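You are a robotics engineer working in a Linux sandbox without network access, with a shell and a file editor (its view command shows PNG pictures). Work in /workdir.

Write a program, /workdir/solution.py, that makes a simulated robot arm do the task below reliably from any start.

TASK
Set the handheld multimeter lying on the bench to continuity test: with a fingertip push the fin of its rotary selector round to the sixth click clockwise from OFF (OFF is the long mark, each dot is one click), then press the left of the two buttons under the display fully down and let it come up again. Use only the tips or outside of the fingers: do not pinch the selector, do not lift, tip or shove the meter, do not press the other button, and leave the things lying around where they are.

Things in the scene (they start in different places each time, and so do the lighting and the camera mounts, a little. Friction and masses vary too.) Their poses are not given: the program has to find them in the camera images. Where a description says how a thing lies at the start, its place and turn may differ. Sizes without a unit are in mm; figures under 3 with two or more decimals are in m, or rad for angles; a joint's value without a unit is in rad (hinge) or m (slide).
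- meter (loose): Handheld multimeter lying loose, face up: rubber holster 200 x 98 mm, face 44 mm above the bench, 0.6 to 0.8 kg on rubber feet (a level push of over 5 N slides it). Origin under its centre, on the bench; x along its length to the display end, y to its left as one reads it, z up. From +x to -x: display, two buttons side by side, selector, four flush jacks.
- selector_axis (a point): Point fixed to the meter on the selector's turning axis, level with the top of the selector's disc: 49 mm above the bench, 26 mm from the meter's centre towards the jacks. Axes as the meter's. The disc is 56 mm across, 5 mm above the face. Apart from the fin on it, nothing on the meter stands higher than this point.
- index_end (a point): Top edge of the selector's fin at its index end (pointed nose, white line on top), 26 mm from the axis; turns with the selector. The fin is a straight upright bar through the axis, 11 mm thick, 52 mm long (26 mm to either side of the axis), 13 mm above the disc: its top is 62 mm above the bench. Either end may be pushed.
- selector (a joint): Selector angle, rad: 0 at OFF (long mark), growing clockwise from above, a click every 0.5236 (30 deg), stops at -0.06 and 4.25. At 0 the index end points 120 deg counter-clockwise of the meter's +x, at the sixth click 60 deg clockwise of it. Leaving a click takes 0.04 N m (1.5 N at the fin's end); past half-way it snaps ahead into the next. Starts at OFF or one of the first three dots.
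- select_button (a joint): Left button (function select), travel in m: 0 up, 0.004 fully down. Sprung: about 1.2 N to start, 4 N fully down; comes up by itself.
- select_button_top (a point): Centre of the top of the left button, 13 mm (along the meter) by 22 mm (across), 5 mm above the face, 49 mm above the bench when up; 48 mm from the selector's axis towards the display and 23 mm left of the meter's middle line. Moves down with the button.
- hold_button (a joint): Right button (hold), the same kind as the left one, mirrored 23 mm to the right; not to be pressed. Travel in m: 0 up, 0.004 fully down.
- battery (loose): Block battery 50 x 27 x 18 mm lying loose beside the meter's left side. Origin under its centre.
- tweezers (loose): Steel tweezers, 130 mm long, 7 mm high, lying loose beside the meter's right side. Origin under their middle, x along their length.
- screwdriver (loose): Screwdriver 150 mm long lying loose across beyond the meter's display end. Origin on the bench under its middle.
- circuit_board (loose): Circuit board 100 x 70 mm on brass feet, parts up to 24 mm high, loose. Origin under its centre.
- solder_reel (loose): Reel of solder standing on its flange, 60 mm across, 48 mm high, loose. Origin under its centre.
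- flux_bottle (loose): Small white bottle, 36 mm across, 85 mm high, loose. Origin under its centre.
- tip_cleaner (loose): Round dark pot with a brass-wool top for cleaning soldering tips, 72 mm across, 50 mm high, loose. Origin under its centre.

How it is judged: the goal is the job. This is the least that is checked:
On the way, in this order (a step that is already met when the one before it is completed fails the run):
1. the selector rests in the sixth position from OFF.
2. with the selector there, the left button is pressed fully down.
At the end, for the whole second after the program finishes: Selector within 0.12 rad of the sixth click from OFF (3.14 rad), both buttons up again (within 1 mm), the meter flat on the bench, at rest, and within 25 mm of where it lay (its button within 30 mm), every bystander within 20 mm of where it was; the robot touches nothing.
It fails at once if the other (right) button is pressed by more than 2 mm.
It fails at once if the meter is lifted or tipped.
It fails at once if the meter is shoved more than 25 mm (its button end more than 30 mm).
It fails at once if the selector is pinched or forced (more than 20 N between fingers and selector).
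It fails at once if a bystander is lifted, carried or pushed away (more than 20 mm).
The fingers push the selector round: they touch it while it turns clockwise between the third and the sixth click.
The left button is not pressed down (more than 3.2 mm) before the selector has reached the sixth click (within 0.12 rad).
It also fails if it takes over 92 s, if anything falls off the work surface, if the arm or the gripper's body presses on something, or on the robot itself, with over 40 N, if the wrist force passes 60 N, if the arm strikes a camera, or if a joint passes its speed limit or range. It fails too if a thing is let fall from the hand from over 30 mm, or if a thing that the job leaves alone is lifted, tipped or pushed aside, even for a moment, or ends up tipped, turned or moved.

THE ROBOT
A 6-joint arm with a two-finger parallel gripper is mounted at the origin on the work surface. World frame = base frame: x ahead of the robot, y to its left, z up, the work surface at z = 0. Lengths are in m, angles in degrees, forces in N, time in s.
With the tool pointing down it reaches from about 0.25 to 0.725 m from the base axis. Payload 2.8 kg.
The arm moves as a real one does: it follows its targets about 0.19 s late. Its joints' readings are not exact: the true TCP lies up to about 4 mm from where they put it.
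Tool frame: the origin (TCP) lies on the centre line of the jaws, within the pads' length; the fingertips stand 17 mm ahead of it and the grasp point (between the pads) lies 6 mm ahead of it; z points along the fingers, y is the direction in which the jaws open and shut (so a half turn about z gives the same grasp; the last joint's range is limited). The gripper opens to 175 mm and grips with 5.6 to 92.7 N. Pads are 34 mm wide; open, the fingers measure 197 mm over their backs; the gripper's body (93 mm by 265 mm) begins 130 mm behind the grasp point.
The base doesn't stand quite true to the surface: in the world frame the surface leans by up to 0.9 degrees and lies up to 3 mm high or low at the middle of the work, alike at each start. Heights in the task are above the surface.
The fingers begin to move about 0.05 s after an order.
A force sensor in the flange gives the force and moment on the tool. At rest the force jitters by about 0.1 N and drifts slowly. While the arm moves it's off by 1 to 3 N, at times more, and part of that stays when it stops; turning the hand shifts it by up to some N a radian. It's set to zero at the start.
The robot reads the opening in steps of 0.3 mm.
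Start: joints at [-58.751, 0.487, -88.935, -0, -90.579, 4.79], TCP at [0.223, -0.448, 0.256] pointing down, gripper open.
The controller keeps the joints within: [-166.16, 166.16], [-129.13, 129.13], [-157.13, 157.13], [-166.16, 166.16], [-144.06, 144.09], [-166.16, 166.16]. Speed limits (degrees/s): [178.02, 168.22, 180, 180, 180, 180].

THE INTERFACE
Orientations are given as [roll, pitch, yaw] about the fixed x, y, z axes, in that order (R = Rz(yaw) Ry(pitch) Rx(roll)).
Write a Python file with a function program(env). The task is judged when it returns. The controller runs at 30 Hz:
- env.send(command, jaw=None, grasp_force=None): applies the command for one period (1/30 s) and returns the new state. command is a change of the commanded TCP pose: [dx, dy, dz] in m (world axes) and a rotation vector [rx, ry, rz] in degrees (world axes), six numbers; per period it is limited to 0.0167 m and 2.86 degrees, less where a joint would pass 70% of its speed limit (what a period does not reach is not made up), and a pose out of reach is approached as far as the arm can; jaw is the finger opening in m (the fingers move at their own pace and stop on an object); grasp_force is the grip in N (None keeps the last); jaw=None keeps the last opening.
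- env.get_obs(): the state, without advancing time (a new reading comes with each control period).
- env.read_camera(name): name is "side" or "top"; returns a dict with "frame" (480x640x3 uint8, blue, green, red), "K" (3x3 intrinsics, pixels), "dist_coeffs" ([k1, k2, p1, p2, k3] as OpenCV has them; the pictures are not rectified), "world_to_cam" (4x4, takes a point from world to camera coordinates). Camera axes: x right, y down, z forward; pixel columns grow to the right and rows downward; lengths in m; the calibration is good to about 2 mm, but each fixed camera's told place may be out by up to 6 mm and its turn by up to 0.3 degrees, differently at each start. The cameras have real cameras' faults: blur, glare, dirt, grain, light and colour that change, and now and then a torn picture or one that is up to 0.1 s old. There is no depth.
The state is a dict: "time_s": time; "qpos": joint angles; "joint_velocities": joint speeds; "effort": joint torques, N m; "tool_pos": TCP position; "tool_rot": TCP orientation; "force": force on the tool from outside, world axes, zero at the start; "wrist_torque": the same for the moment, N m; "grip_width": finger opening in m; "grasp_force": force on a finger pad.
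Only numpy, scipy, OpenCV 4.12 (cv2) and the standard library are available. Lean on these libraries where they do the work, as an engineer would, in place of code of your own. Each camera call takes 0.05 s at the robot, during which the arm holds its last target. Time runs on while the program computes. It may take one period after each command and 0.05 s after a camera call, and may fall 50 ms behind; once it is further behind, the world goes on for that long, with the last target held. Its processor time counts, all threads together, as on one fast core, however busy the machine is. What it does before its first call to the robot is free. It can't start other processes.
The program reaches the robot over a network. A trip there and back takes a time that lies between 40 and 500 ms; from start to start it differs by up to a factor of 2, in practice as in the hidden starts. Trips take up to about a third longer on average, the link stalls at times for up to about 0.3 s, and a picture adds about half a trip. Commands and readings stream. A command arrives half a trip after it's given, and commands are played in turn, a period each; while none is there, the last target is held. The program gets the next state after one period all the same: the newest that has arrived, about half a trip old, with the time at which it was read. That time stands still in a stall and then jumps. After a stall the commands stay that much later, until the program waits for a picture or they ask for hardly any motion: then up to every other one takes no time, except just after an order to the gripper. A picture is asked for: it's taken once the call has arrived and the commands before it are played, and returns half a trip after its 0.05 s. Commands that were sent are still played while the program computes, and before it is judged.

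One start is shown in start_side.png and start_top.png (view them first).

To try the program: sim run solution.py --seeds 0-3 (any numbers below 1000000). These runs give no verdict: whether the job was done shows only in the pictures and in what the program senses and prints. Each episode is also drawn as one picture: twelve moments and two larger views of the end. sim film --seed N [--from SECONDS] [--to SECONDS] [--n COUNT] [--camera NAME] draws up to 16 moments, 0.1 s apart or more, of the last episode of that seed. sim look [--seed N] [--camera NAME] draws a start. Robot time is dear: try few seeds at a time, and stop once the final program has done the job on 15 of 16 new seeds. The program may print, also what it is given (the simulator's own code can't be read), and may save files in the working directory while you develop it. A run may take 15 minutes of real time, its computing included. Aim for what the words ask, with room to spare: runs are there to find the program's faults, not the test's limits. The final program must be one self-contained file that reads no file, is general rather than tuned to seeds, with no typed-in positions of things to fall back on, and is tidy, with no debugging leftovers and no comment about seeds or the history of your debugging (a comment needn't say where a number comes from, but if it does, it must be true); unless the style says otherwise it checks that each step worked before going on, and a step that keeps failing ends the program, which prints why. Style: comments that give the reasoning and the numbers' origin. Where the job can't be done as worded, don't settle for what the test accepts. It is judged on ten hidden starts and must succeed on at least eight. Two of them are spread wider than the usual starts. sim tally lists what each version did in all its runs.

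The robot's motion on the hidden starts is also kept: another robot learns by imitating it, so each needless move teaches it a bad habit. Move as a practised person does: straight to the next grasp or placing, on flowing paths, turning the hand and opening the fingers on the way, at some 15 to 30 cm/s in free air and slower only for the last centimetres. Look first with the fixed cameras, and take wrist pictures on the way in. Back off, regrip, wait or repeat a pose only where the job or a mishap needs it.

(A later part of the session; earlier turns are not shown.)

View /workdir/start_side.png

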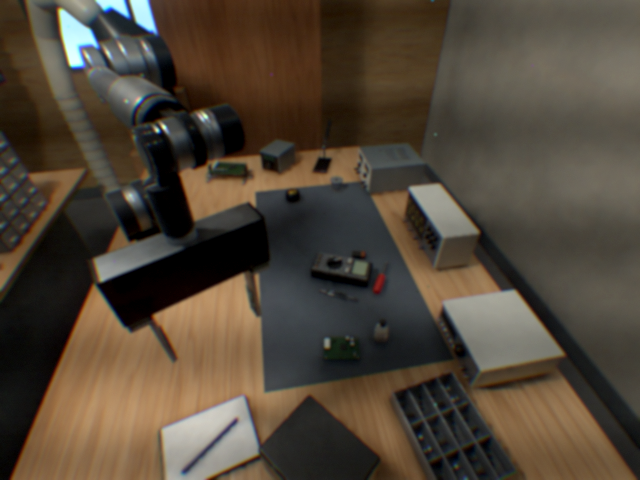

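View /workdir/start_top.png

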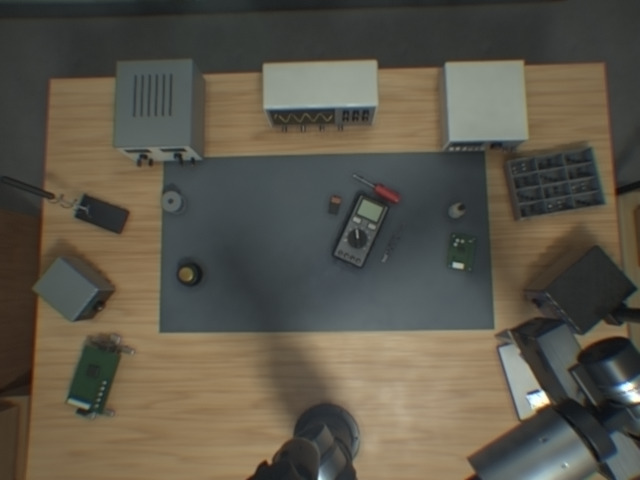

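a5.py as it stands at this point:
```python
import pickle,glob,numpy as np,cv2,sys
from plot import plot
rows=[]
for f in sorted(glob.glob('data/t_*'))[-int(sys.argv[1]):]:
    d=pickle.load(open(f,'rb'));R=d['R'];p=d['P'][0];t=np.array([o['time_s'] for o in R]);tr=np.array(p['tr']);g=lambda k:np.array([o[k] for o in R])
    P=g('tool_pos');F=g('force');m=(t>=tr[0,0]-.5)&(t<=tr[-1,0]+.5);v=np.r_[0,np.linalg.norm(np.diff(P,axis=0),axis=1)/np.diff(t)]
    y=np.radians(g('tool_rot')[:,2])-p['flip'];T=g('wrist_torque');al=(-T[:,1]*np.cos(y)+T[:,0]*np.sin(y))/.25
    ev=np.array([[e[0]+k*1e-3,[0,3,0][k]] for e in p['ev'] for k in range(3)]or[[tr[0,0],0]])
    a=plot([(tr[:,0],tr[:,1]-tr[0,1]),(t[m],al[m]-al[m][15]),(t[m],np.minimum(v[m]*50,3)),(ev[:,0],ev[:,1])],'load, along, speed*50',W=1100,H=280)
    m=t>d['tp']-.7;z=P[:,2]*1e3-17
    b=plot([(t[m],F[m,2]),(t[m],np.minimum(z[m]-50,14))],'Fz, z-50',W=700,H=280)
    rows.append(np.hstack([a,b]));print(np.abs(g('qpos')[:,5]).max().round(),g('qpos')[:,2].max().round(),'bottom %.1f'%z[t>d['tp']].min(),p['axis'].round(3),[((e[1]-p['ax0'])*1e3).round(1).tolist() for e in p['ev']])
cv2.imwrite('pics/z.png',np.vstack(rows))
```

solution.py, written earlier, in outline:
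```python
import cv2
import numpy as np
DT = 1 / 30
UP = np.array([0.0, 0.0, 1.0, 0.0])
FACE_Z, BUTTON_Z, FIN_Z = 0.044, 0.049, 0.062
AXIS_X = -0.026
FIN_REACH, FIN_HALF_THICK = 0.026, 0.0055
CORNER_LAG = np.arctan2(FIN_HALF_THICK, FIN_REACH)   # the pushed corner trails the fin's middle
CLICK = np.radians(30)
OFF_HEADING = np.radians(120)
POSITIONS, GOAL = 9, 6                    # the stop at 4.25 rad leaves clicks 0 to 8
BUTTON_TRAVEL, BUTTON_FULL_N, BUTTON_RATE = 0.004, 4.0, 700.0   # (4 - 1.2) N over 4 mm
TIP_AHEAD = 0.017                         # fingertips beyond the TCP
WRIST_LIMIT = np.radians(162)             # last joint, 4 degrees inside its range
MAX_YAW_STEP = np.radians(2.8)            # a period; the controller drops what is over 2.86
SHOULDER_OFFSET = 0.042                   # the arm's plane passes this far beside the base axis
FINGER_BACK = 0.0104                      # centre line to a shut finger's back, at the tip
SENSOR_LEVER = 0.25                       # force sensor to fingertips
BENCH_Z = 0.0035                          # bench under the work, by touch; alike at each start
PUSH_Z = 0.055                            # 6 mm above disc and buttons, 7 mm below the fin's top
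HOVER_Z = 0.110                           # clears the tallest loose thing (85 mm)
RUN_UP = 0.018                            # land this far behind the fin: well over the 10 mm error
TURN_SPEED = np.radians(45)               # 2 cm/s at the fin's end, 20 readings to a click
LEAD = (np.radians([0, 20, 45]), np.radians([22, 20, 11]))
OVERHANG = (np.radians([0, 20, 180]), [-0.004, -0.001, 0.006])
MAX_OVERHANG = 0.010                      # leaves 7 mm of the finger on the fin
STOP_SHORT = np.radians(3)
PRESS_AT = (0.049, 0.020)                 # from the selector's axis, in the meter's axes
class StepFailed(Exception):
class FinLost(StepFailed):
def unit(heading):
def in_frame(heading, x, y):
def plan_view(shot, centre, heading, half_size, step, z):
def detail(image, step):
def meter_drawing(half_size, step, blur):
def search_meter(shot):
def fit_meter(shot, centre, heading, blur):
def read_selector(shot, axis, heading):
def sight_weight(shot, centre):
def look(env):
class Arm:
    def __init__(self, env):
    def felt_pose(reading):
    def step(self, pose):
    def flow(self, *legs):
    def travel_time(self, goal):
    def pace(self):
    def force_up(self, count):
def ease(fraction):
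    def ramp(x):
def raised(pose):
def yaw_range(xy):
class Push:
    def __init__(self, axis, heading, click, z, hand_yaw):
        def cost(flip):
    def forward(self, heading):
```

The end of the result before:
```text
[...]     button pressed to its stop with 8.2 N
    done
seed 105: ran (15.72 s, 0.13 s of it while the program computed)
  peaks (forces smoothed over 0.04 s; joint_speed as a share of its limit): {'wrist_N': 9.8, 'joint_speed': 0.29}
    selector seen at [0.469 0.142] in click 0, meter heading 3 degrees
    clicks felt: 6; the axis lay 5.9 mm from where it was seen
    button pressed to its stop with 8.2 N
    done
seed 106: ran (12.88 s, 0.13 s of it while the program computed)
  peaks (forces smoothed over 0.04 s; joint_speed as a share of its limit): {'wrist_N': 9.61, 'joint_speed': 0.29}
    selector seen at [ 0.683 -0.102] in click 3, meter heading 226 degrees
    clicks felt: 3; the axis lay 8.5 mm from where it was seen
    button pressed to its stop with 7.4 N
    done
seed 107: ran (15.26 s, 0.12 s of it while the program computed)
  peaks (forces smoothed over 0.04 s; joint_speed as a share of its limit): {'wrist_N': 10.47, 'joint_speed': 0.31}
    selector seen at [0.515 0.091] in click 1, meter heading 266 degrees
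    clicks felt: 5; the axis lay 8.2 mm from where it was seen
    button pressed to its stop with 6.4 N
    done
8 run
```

```bash
cd /workdir; cat solution.py tail.py > test.py; sim run test.py --seeds 100,103,106,107 | grep -e ^seed.*ran -e CHECK -e felt -e misfit; python a5.py 4; cat > a6.py <<'E'
import solution as s,pickle,glob,numpy as np
seen={}
for f in sorted(glob.glob('data/t_*')):
    d=pickle.load(open(f,'rb'));p=d['P'][-1]
    if p['felt']<3 or p['misfit']>4 or len(d['P'])>1: continue
    top=d['S'][0];side=[x for x in d['S'] if x['K'][0,0]<400][0]
    c,h,sc=s.fit_meter(top,*s.search_meter(top),2.5);c2,_,s2=s.fit_meter(side,c,h,4);o=s.AXIS_X*s.unit(h)
    seen[tuple(c.round(2))]=np.r_[p['axis']*1e3,np.degrees(h),(p['axis']-c-o)*1e3,(p['axis']-c2-o)*1e3,s2,p['felt']]
np.set_printoptions(precision=1,suppress=True,linewidth=150);A=np.array(list(seen.values()));print(A);print(A.mean(0),A.std(0),sep='\n')
E
python a6.py
```

View /workdir/pics/z.png

```text
seed 100: ran (18.07 s, 0.25 s of it while the program computed)
    clicks felt: 6; the axis lay 10.3 mm from where it was seen
    end t 14.2167 misfit [np.float64(1.7)]
    CHECK click 6 moved mm [-0.  -0.1] deg 0.0 score 0.90
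seed 103: ran (16.33 s, 0.29 s of it while the program computed)
    clicks felt: 4; the axis lay 9.5 mm from where it was seen
    end t 12.625 misfit [np.float64(1.9)]
    CHECK click 6 moved mm [ 0.  -0.1] deg -0.0 score 0.89
seed 106: ran (14.92 s, 0.28 s of it while the program computed)
    clicks felt: 3; the axis lay 8.5 mm from where it was seen
    end t 11.3833 misfit [np.float64(1.3)]
    CHECK click 6 moved mm [-0.1  0.1] deg 0.0 score 0.90
seed 107: ran (17.3 s, 0.26 s of it while the program computed)
    clicks felt: 5; the axis lay 8.2 mm from where it was seen
    end t 13.8 misfit [np.float64(0.9)]
    CHECK click 6 moved mm [-0.  0.] deg 0.0 score 0.92
57.0 -59.0 bottom 47.9 [ 0.683 -0.094] [[-4.2, 3.0], [-2.1, 6.4], [-0.2, 8.5]]
142.0 -89.0 bottom 47.4 [0.515 0.099] [[3.2, 6.4], [2.3, 6.8], [1.4, 7.4], [0.9, 7.9], [0.8, 8.1]]
124.0 -89.0 bottom 47.9 [0.536 0.117] [[-3.1, -3.7], [2.6, -8.0], [3.1, -8.6], [3.3, -8.9]]
163.0 -88.0 bottom 48.1 [0.535 0.172] [[-2.6, 6.8], [3.3, 9.3], [4.0, 9.4], [3.3, 9.4], [3.2, 9.5], [2.8, 9.9]]
[[546.8 -30.1   0.5   0.2  -1.4   6.8   0.7   0.8   5. ]
 [615.7  73.5 152.7  -6.1   2.2   6.8   1.2   0.8   4. ]
 [619.1 138.3 208.3  -8.7   2.6  -5.7   3.2   0.5   6. ]
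 [550.3 259.  241.9  -3.1   2.8  -2.    3.    0.6   6. ]
 [557.   83.8   6.7   6.2  -3.4   2.7   3.2   0.8   3. ]
 [447.8  32.9 272.6  -5.3  -3.3  -2.5   1.3   0.8   6. ]
 [608.8 -99.  208.9  -5.3  -1.6   2.   11.4   0.7   4. ]
 [688.3 -80.8 148.9   0.9   2.5   0.9  -4.2   0.8   5. ]
 [504.9  78.9 324.8  -0.2   6.9   0.4  11.4   0.7   5. ]
 [682.6 -93.7 225.9   1.    7.8  -1.3   9.3   0.8   3. ]
 [515.4  99.  265.9  -2.    9.5   3.3   5.4   0.8   5. ]
 [536.  117.3 282.2  -1.4  -7.2   7.5 -12.2   0.8   4. ]
 [535.1 172.1 282.8   0.8  10.5   4.8   8.7   0.8   6. ]]
[569.8  57.8 201.7  -1.8   2.2   1.8   3.3   0.8   4.8]
[ 67.  104.4  97.4   3.8   5.2   3.9   6.3   0.1   1. ]
```

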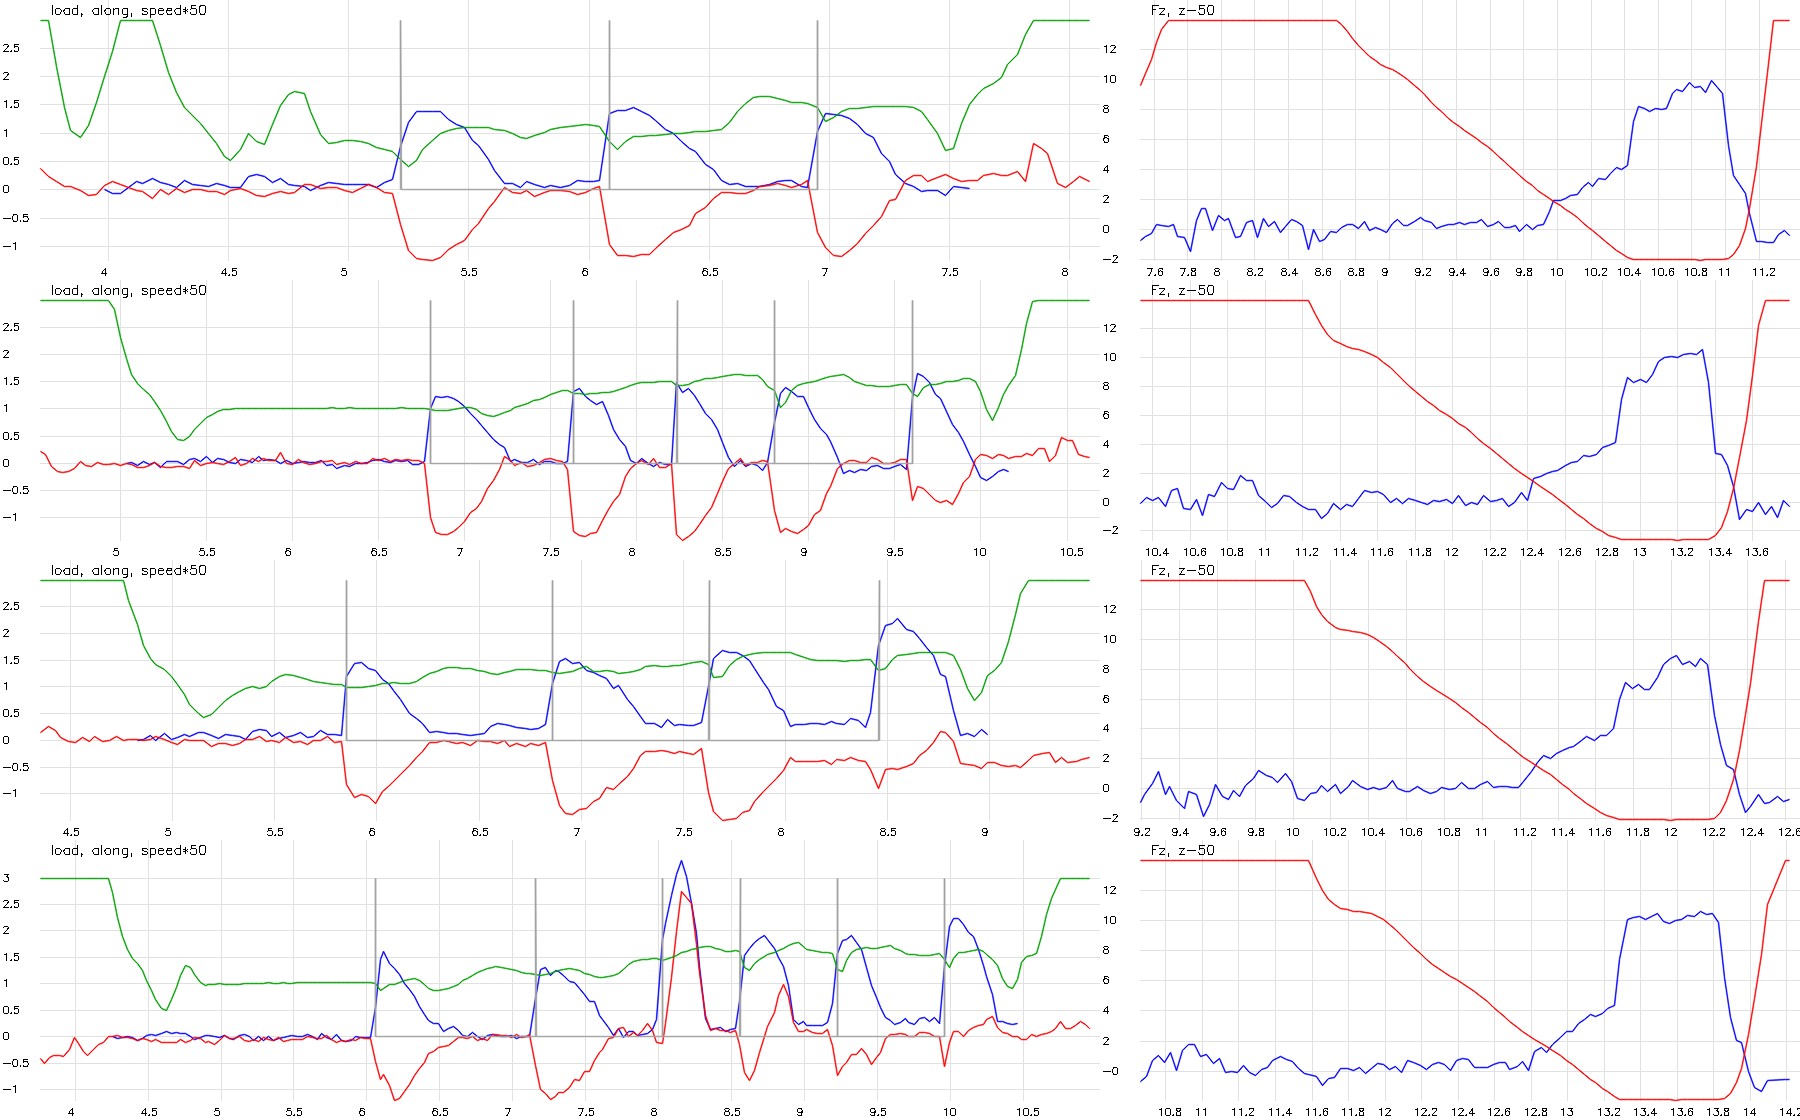

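```bash
cd /workdir; sim run solution.py --seeds 108-115 | tee final_b.txt | grep -v -e printed: ; sim tally | tail -20
```

```text
seed 108: ran (13.87 s, 0.12 s of it while the program computed)
  peaks (forces smoothed over 0.04 s; joint_speed as a share of its limit): {'wrist_N': 5.91, 'joint_speed': 0.26}
    selector seen at [ 0.649 -0.219] in click 1, meter heading 139 degrees
    clicks felt: 5; the axis lay 5.2 mm from where it was seen
    button pressed to its stop with 5.8 N
    done
seed 109: ran (16.24 s, 0.07 s of it while the program computed)
  peaks (forces smoothed over 0.04 s; joint_speed as a share of its limit): {'wrist_N': 15.16, 'joint_speed': 0.31}
    selector seen at [0.476 0.187] in click 1, meter heading 257 degrees
    clicks felt: 5; the axis lay 7.7 mm from where it was seen
    button pressed to its stop with 9.7 N
    done
seed 110: ran (14.73 s, 0.15 s of it while the program computed)
  peaks (forces smoothed over 0.04 s; joint_speed as a share of its limit): {'wrist_N': 10.96, 'joint_speed': 0.3}
    selector seen at [0.612 0.06 ] in click 1, meter heading 167 degrees
    clicks felt: 5; the axis lay 7.2 mm from where it was seen
    button pressed to its stop with 8.8 N
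    done
seed 111: ran (15.72 s, 0.13 s of it while the program computed)
  peaks (forces smoothed over 0.04 s; joint_speed as a share of its limit): {'wrist_N': 6.22, 'joint_speed': 0.34}
    selector seen at [ 0.478 -0.086] in click 0, meter heading 214 degrees
    clicks felt: 6; the axis lay 9.1 mm from where it was seen
    button pressed to its stop with 5.8 N
    done
seed 112: ran (13.86 s, 0.12 s of it while the program computed)
  peaks (forces smoothed over 0.04 s; joint_speed as a share of its limit): {'wrist_N': 12.58, 'joint_speed': 0.26}
    selector seen at [ 0.562 -0.098] in click 1, meter heading 93 degrees
    clicks felt: 5; the axis lay 1.1 mm from where it was seen
    button pressed to its stop with 8.8 N
    done
seed 113: ran (13.92 s, 0.13 s of it while the program computed)
  peaks (forces smoothed over 0.04 s; joint_speed as a share of its limit): {'wrist_N': 12.3, 'joint_speed': 0.28}
    selector seen at [0.514 0.035] in click 2, meter heading 246 degrees
    clicks felt: 4; the axis lay 3.4 mm from where it was seen
    button pressed to its stop with 8.5 N
    done
seed 114: ran (14.15 s, 0.12 s of it while the program computed)
  peaks (forces smoothed over 0.04 s; joint_speed as a share of its limit): {'wrist_N': 8.35, 'joint_speed': 0.32}
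    selector seen at [0.629 0.068] in click 1, meter heading 217 degrees
    clicks felt: 5; the axis lay 8.6 mm from where it was seen
    button pressed to its stop with 6.6 N
    done
seed 115: ran (15.51 s, 0.11 s of it while the program computed)
  peaks (forces smoothed over 0.04 s; joint_speed as a share of its limit): {'wrist_N': 7.27, 'joint_speed': 0.28}
    selector seen at [ 0.598 -0.017] in click 0, meter heading 306 degrees
    clicks felt: 6; the axis lay 4.1 mm from where it was seen
    button pressed to its stop with 5.5 N
    done
seed 108 drawn, picture: /workdir/pics/film_59_108.png
seed 109 drawn, picture: /workdir/pics/film_59_109.png
seed 110 drawn, picture: /workdir/pics/film_59_110.png
seed 111 drawn, picture: /workdir/pics/film_59_111.png
seed 112 drawn, picture: /workdir/pics/film_59_112.png
seed 113 drawn, picture: /workdir/pics/film_59_113.png
seed 114 drawn, picture: /workdir/pics/film_59_114.png
seed 115 drawn, picture: /workdir/pics/film_59_115.png
8 run
versions 1-1: 2 runs
version 2, exp1.py: 1 runs, on seeds 2; peak wrist force 1 N, highest fall 0 mm, largest shift of a thing to be left alone 0 mm
version 3, grab.py: 14 runs, on seeds 3-16; peak wrist force 0 N, highest fall 0 mm, largest shift of a thing to be left alone 0 mm
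version 4, exp2.py: 3 runs, on seeds 0-2; peak wrist force 13 N, highest fall 0 mm, largest shift of a thing to be left alone 2 mm
version 5, test.py: 4 runs, on seeds 2,5,9,12; peak wrist force 15 N, highest fall 0 mm, largest shift of a thing to be left alone 0 mm
version 6, f1.py: 5 runs, on seeds 17-21; peak wrist force 16 N, highest fall 0 mm, largest shift of a thing to be left alone 20 mm
version 7, f1.py: 4 runs, on seeds 18-21; peak wrist force 11 N, highest fall 0 mm, largest shift of a thing to be left alone 8 mm
version 8, f2.py: 1 runs, on seeds 18; peak wrist force 13 N, highest fall 0 mm, largest shift of a thing to be left alone 0 mm
version 9, f1.py: 3 runs, on seeds 17-19; peak wrist force 16 N, highest fall 0 mm, largest shift of a thing to be left alone 0 mm
version 10, test.py: 1 runs, on seeds 20; peak wrist force 8 N, highest fall 0 mm, largest shift of a thing to be left alone 0 mm
version 11, f3.py: 1 runs, on seeds 22; peak wrist force 11 N, highest fall 0 mm, largest shift of a thing to be left alone 0 mm
version 12, solution.py as it stands: 16 runs, on seeds 100-115; peak wrist force 15 N, highest fall 0 mm, largest shift of a thing to be left alone 0 mm
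version 13, test.py: 4 runs, on seeds 100,103,106-107; peak wrist force 10 N, highest fall 0 mm, largest shift of a thing to be left alone 0 mm
```

```bash
cd /workdir; python - <<'E'
import cv2,re,glob,numpy as np,pickle,solution as s
txt=open('final_a.txt').read()+open('final_b.txt').read()
c=pickle.load(open(sorted(glob.glob('data/g_*'))[0],'rb'))['side'][0];T=c['world_to_cam'];tiles=[]
pr=lambda P:cv2.projectPoints(np.array([P],float),cv2.Rodrigues(T[:3,:3])[0],T[:3,3],c['K'],c['dist_coeffs'])[0].ravel()*600/640
for seed,xy,h in re.findall(r'seed (\d+): ran.*?seen at \[(.*?)\].*?heading (\d+)',txt,re.S):
    f=re.search(r'seed %s drawn, picture: (\S+)'%seed,txt)[1];im=cv2.imread(f)[675:,600:];xy=np.array(xy.split(),float)
    p=pr([*xy,.065]);t=cv2.resize(cv2.getRectSubPix(im,(80,64),tuple(map(float,p))),None,fx=6,fy=6,interpolation=cv2.INTER_CUBIC)
    t=(255*(t/255.)**.7).astype(np.uint8)
    for k,col in((5,(0,0,255)),(6,(0,255,0)),(7,(0,0,255))):
        d=(pr([*(xy+.026*s.unit(np.radians(int(h)+120-30*k))),.065])-p)*6;cv2.line(t,(60,60),tuple((d+60).astype(int).tolist()),col,2)
    cv2.putText(t,seed,(400,25),0,.7,(0,255,255),2);tiles.append(t)
cv2.imwrite('pics/z.png',np.vstack([np.hstack(tiles[i:i+4]) for i in range(0,16,4)]))
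E
```

View /workdir/pics/z.png

View /workdir/pics/film_59_108.png

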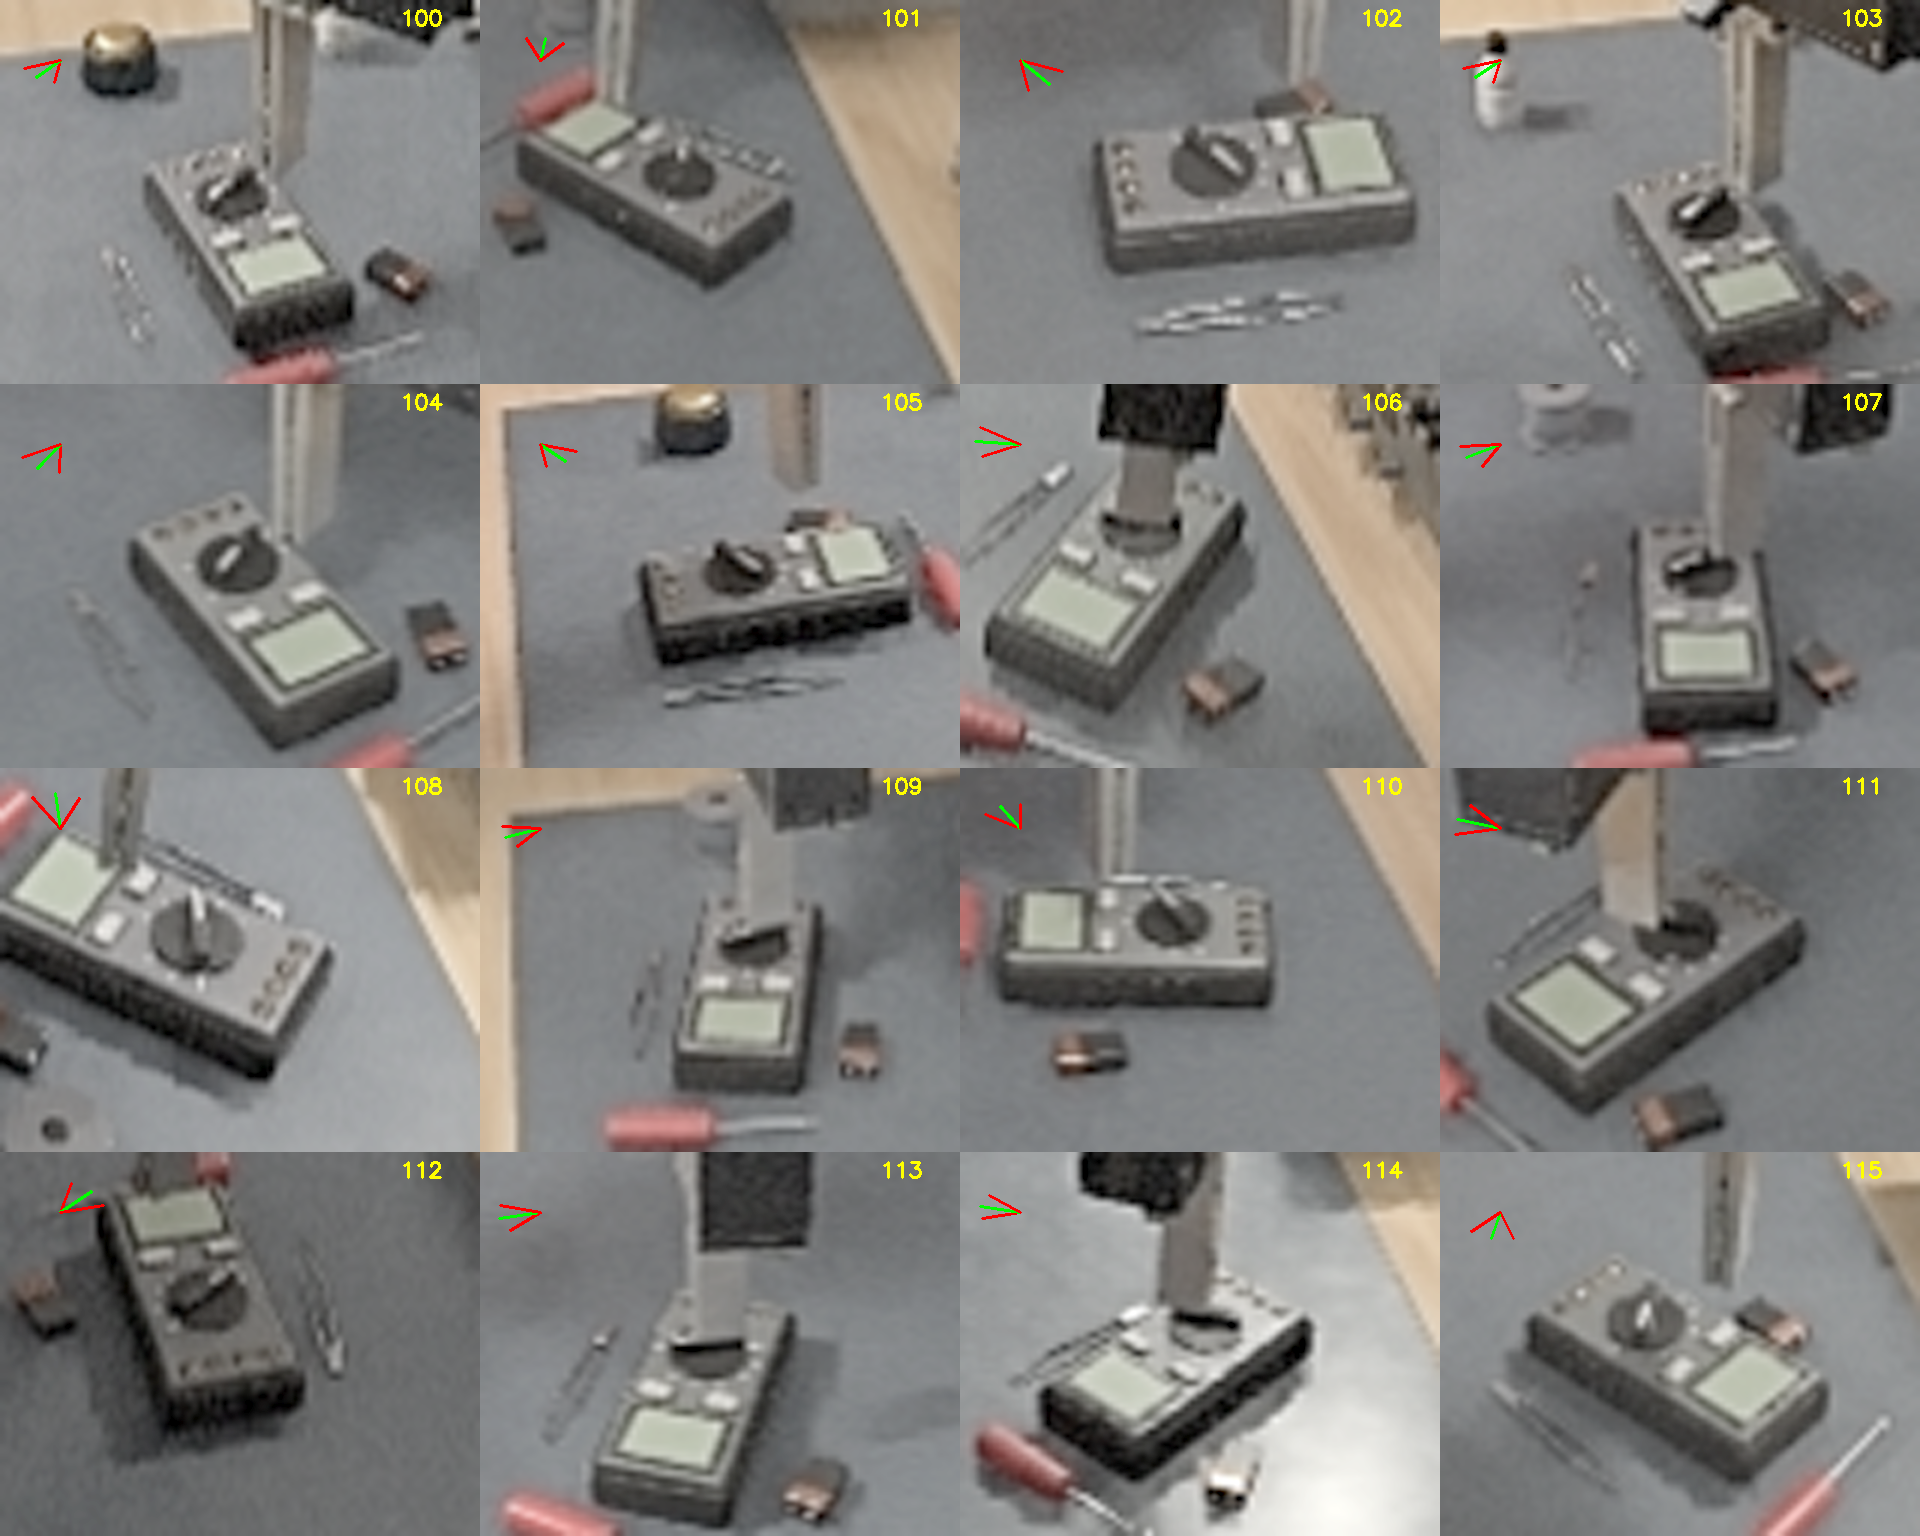

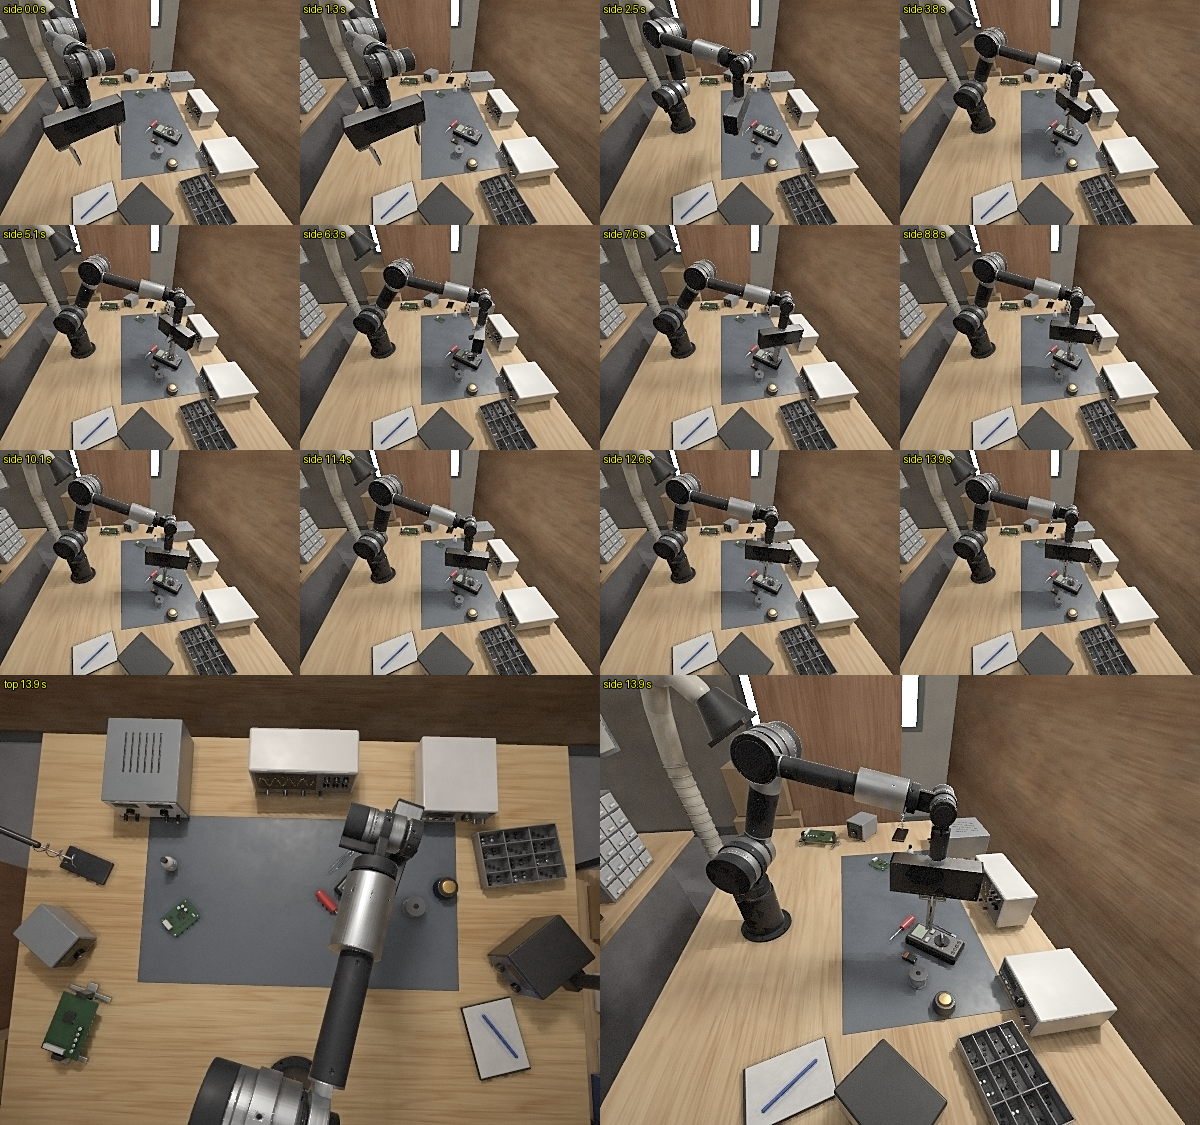

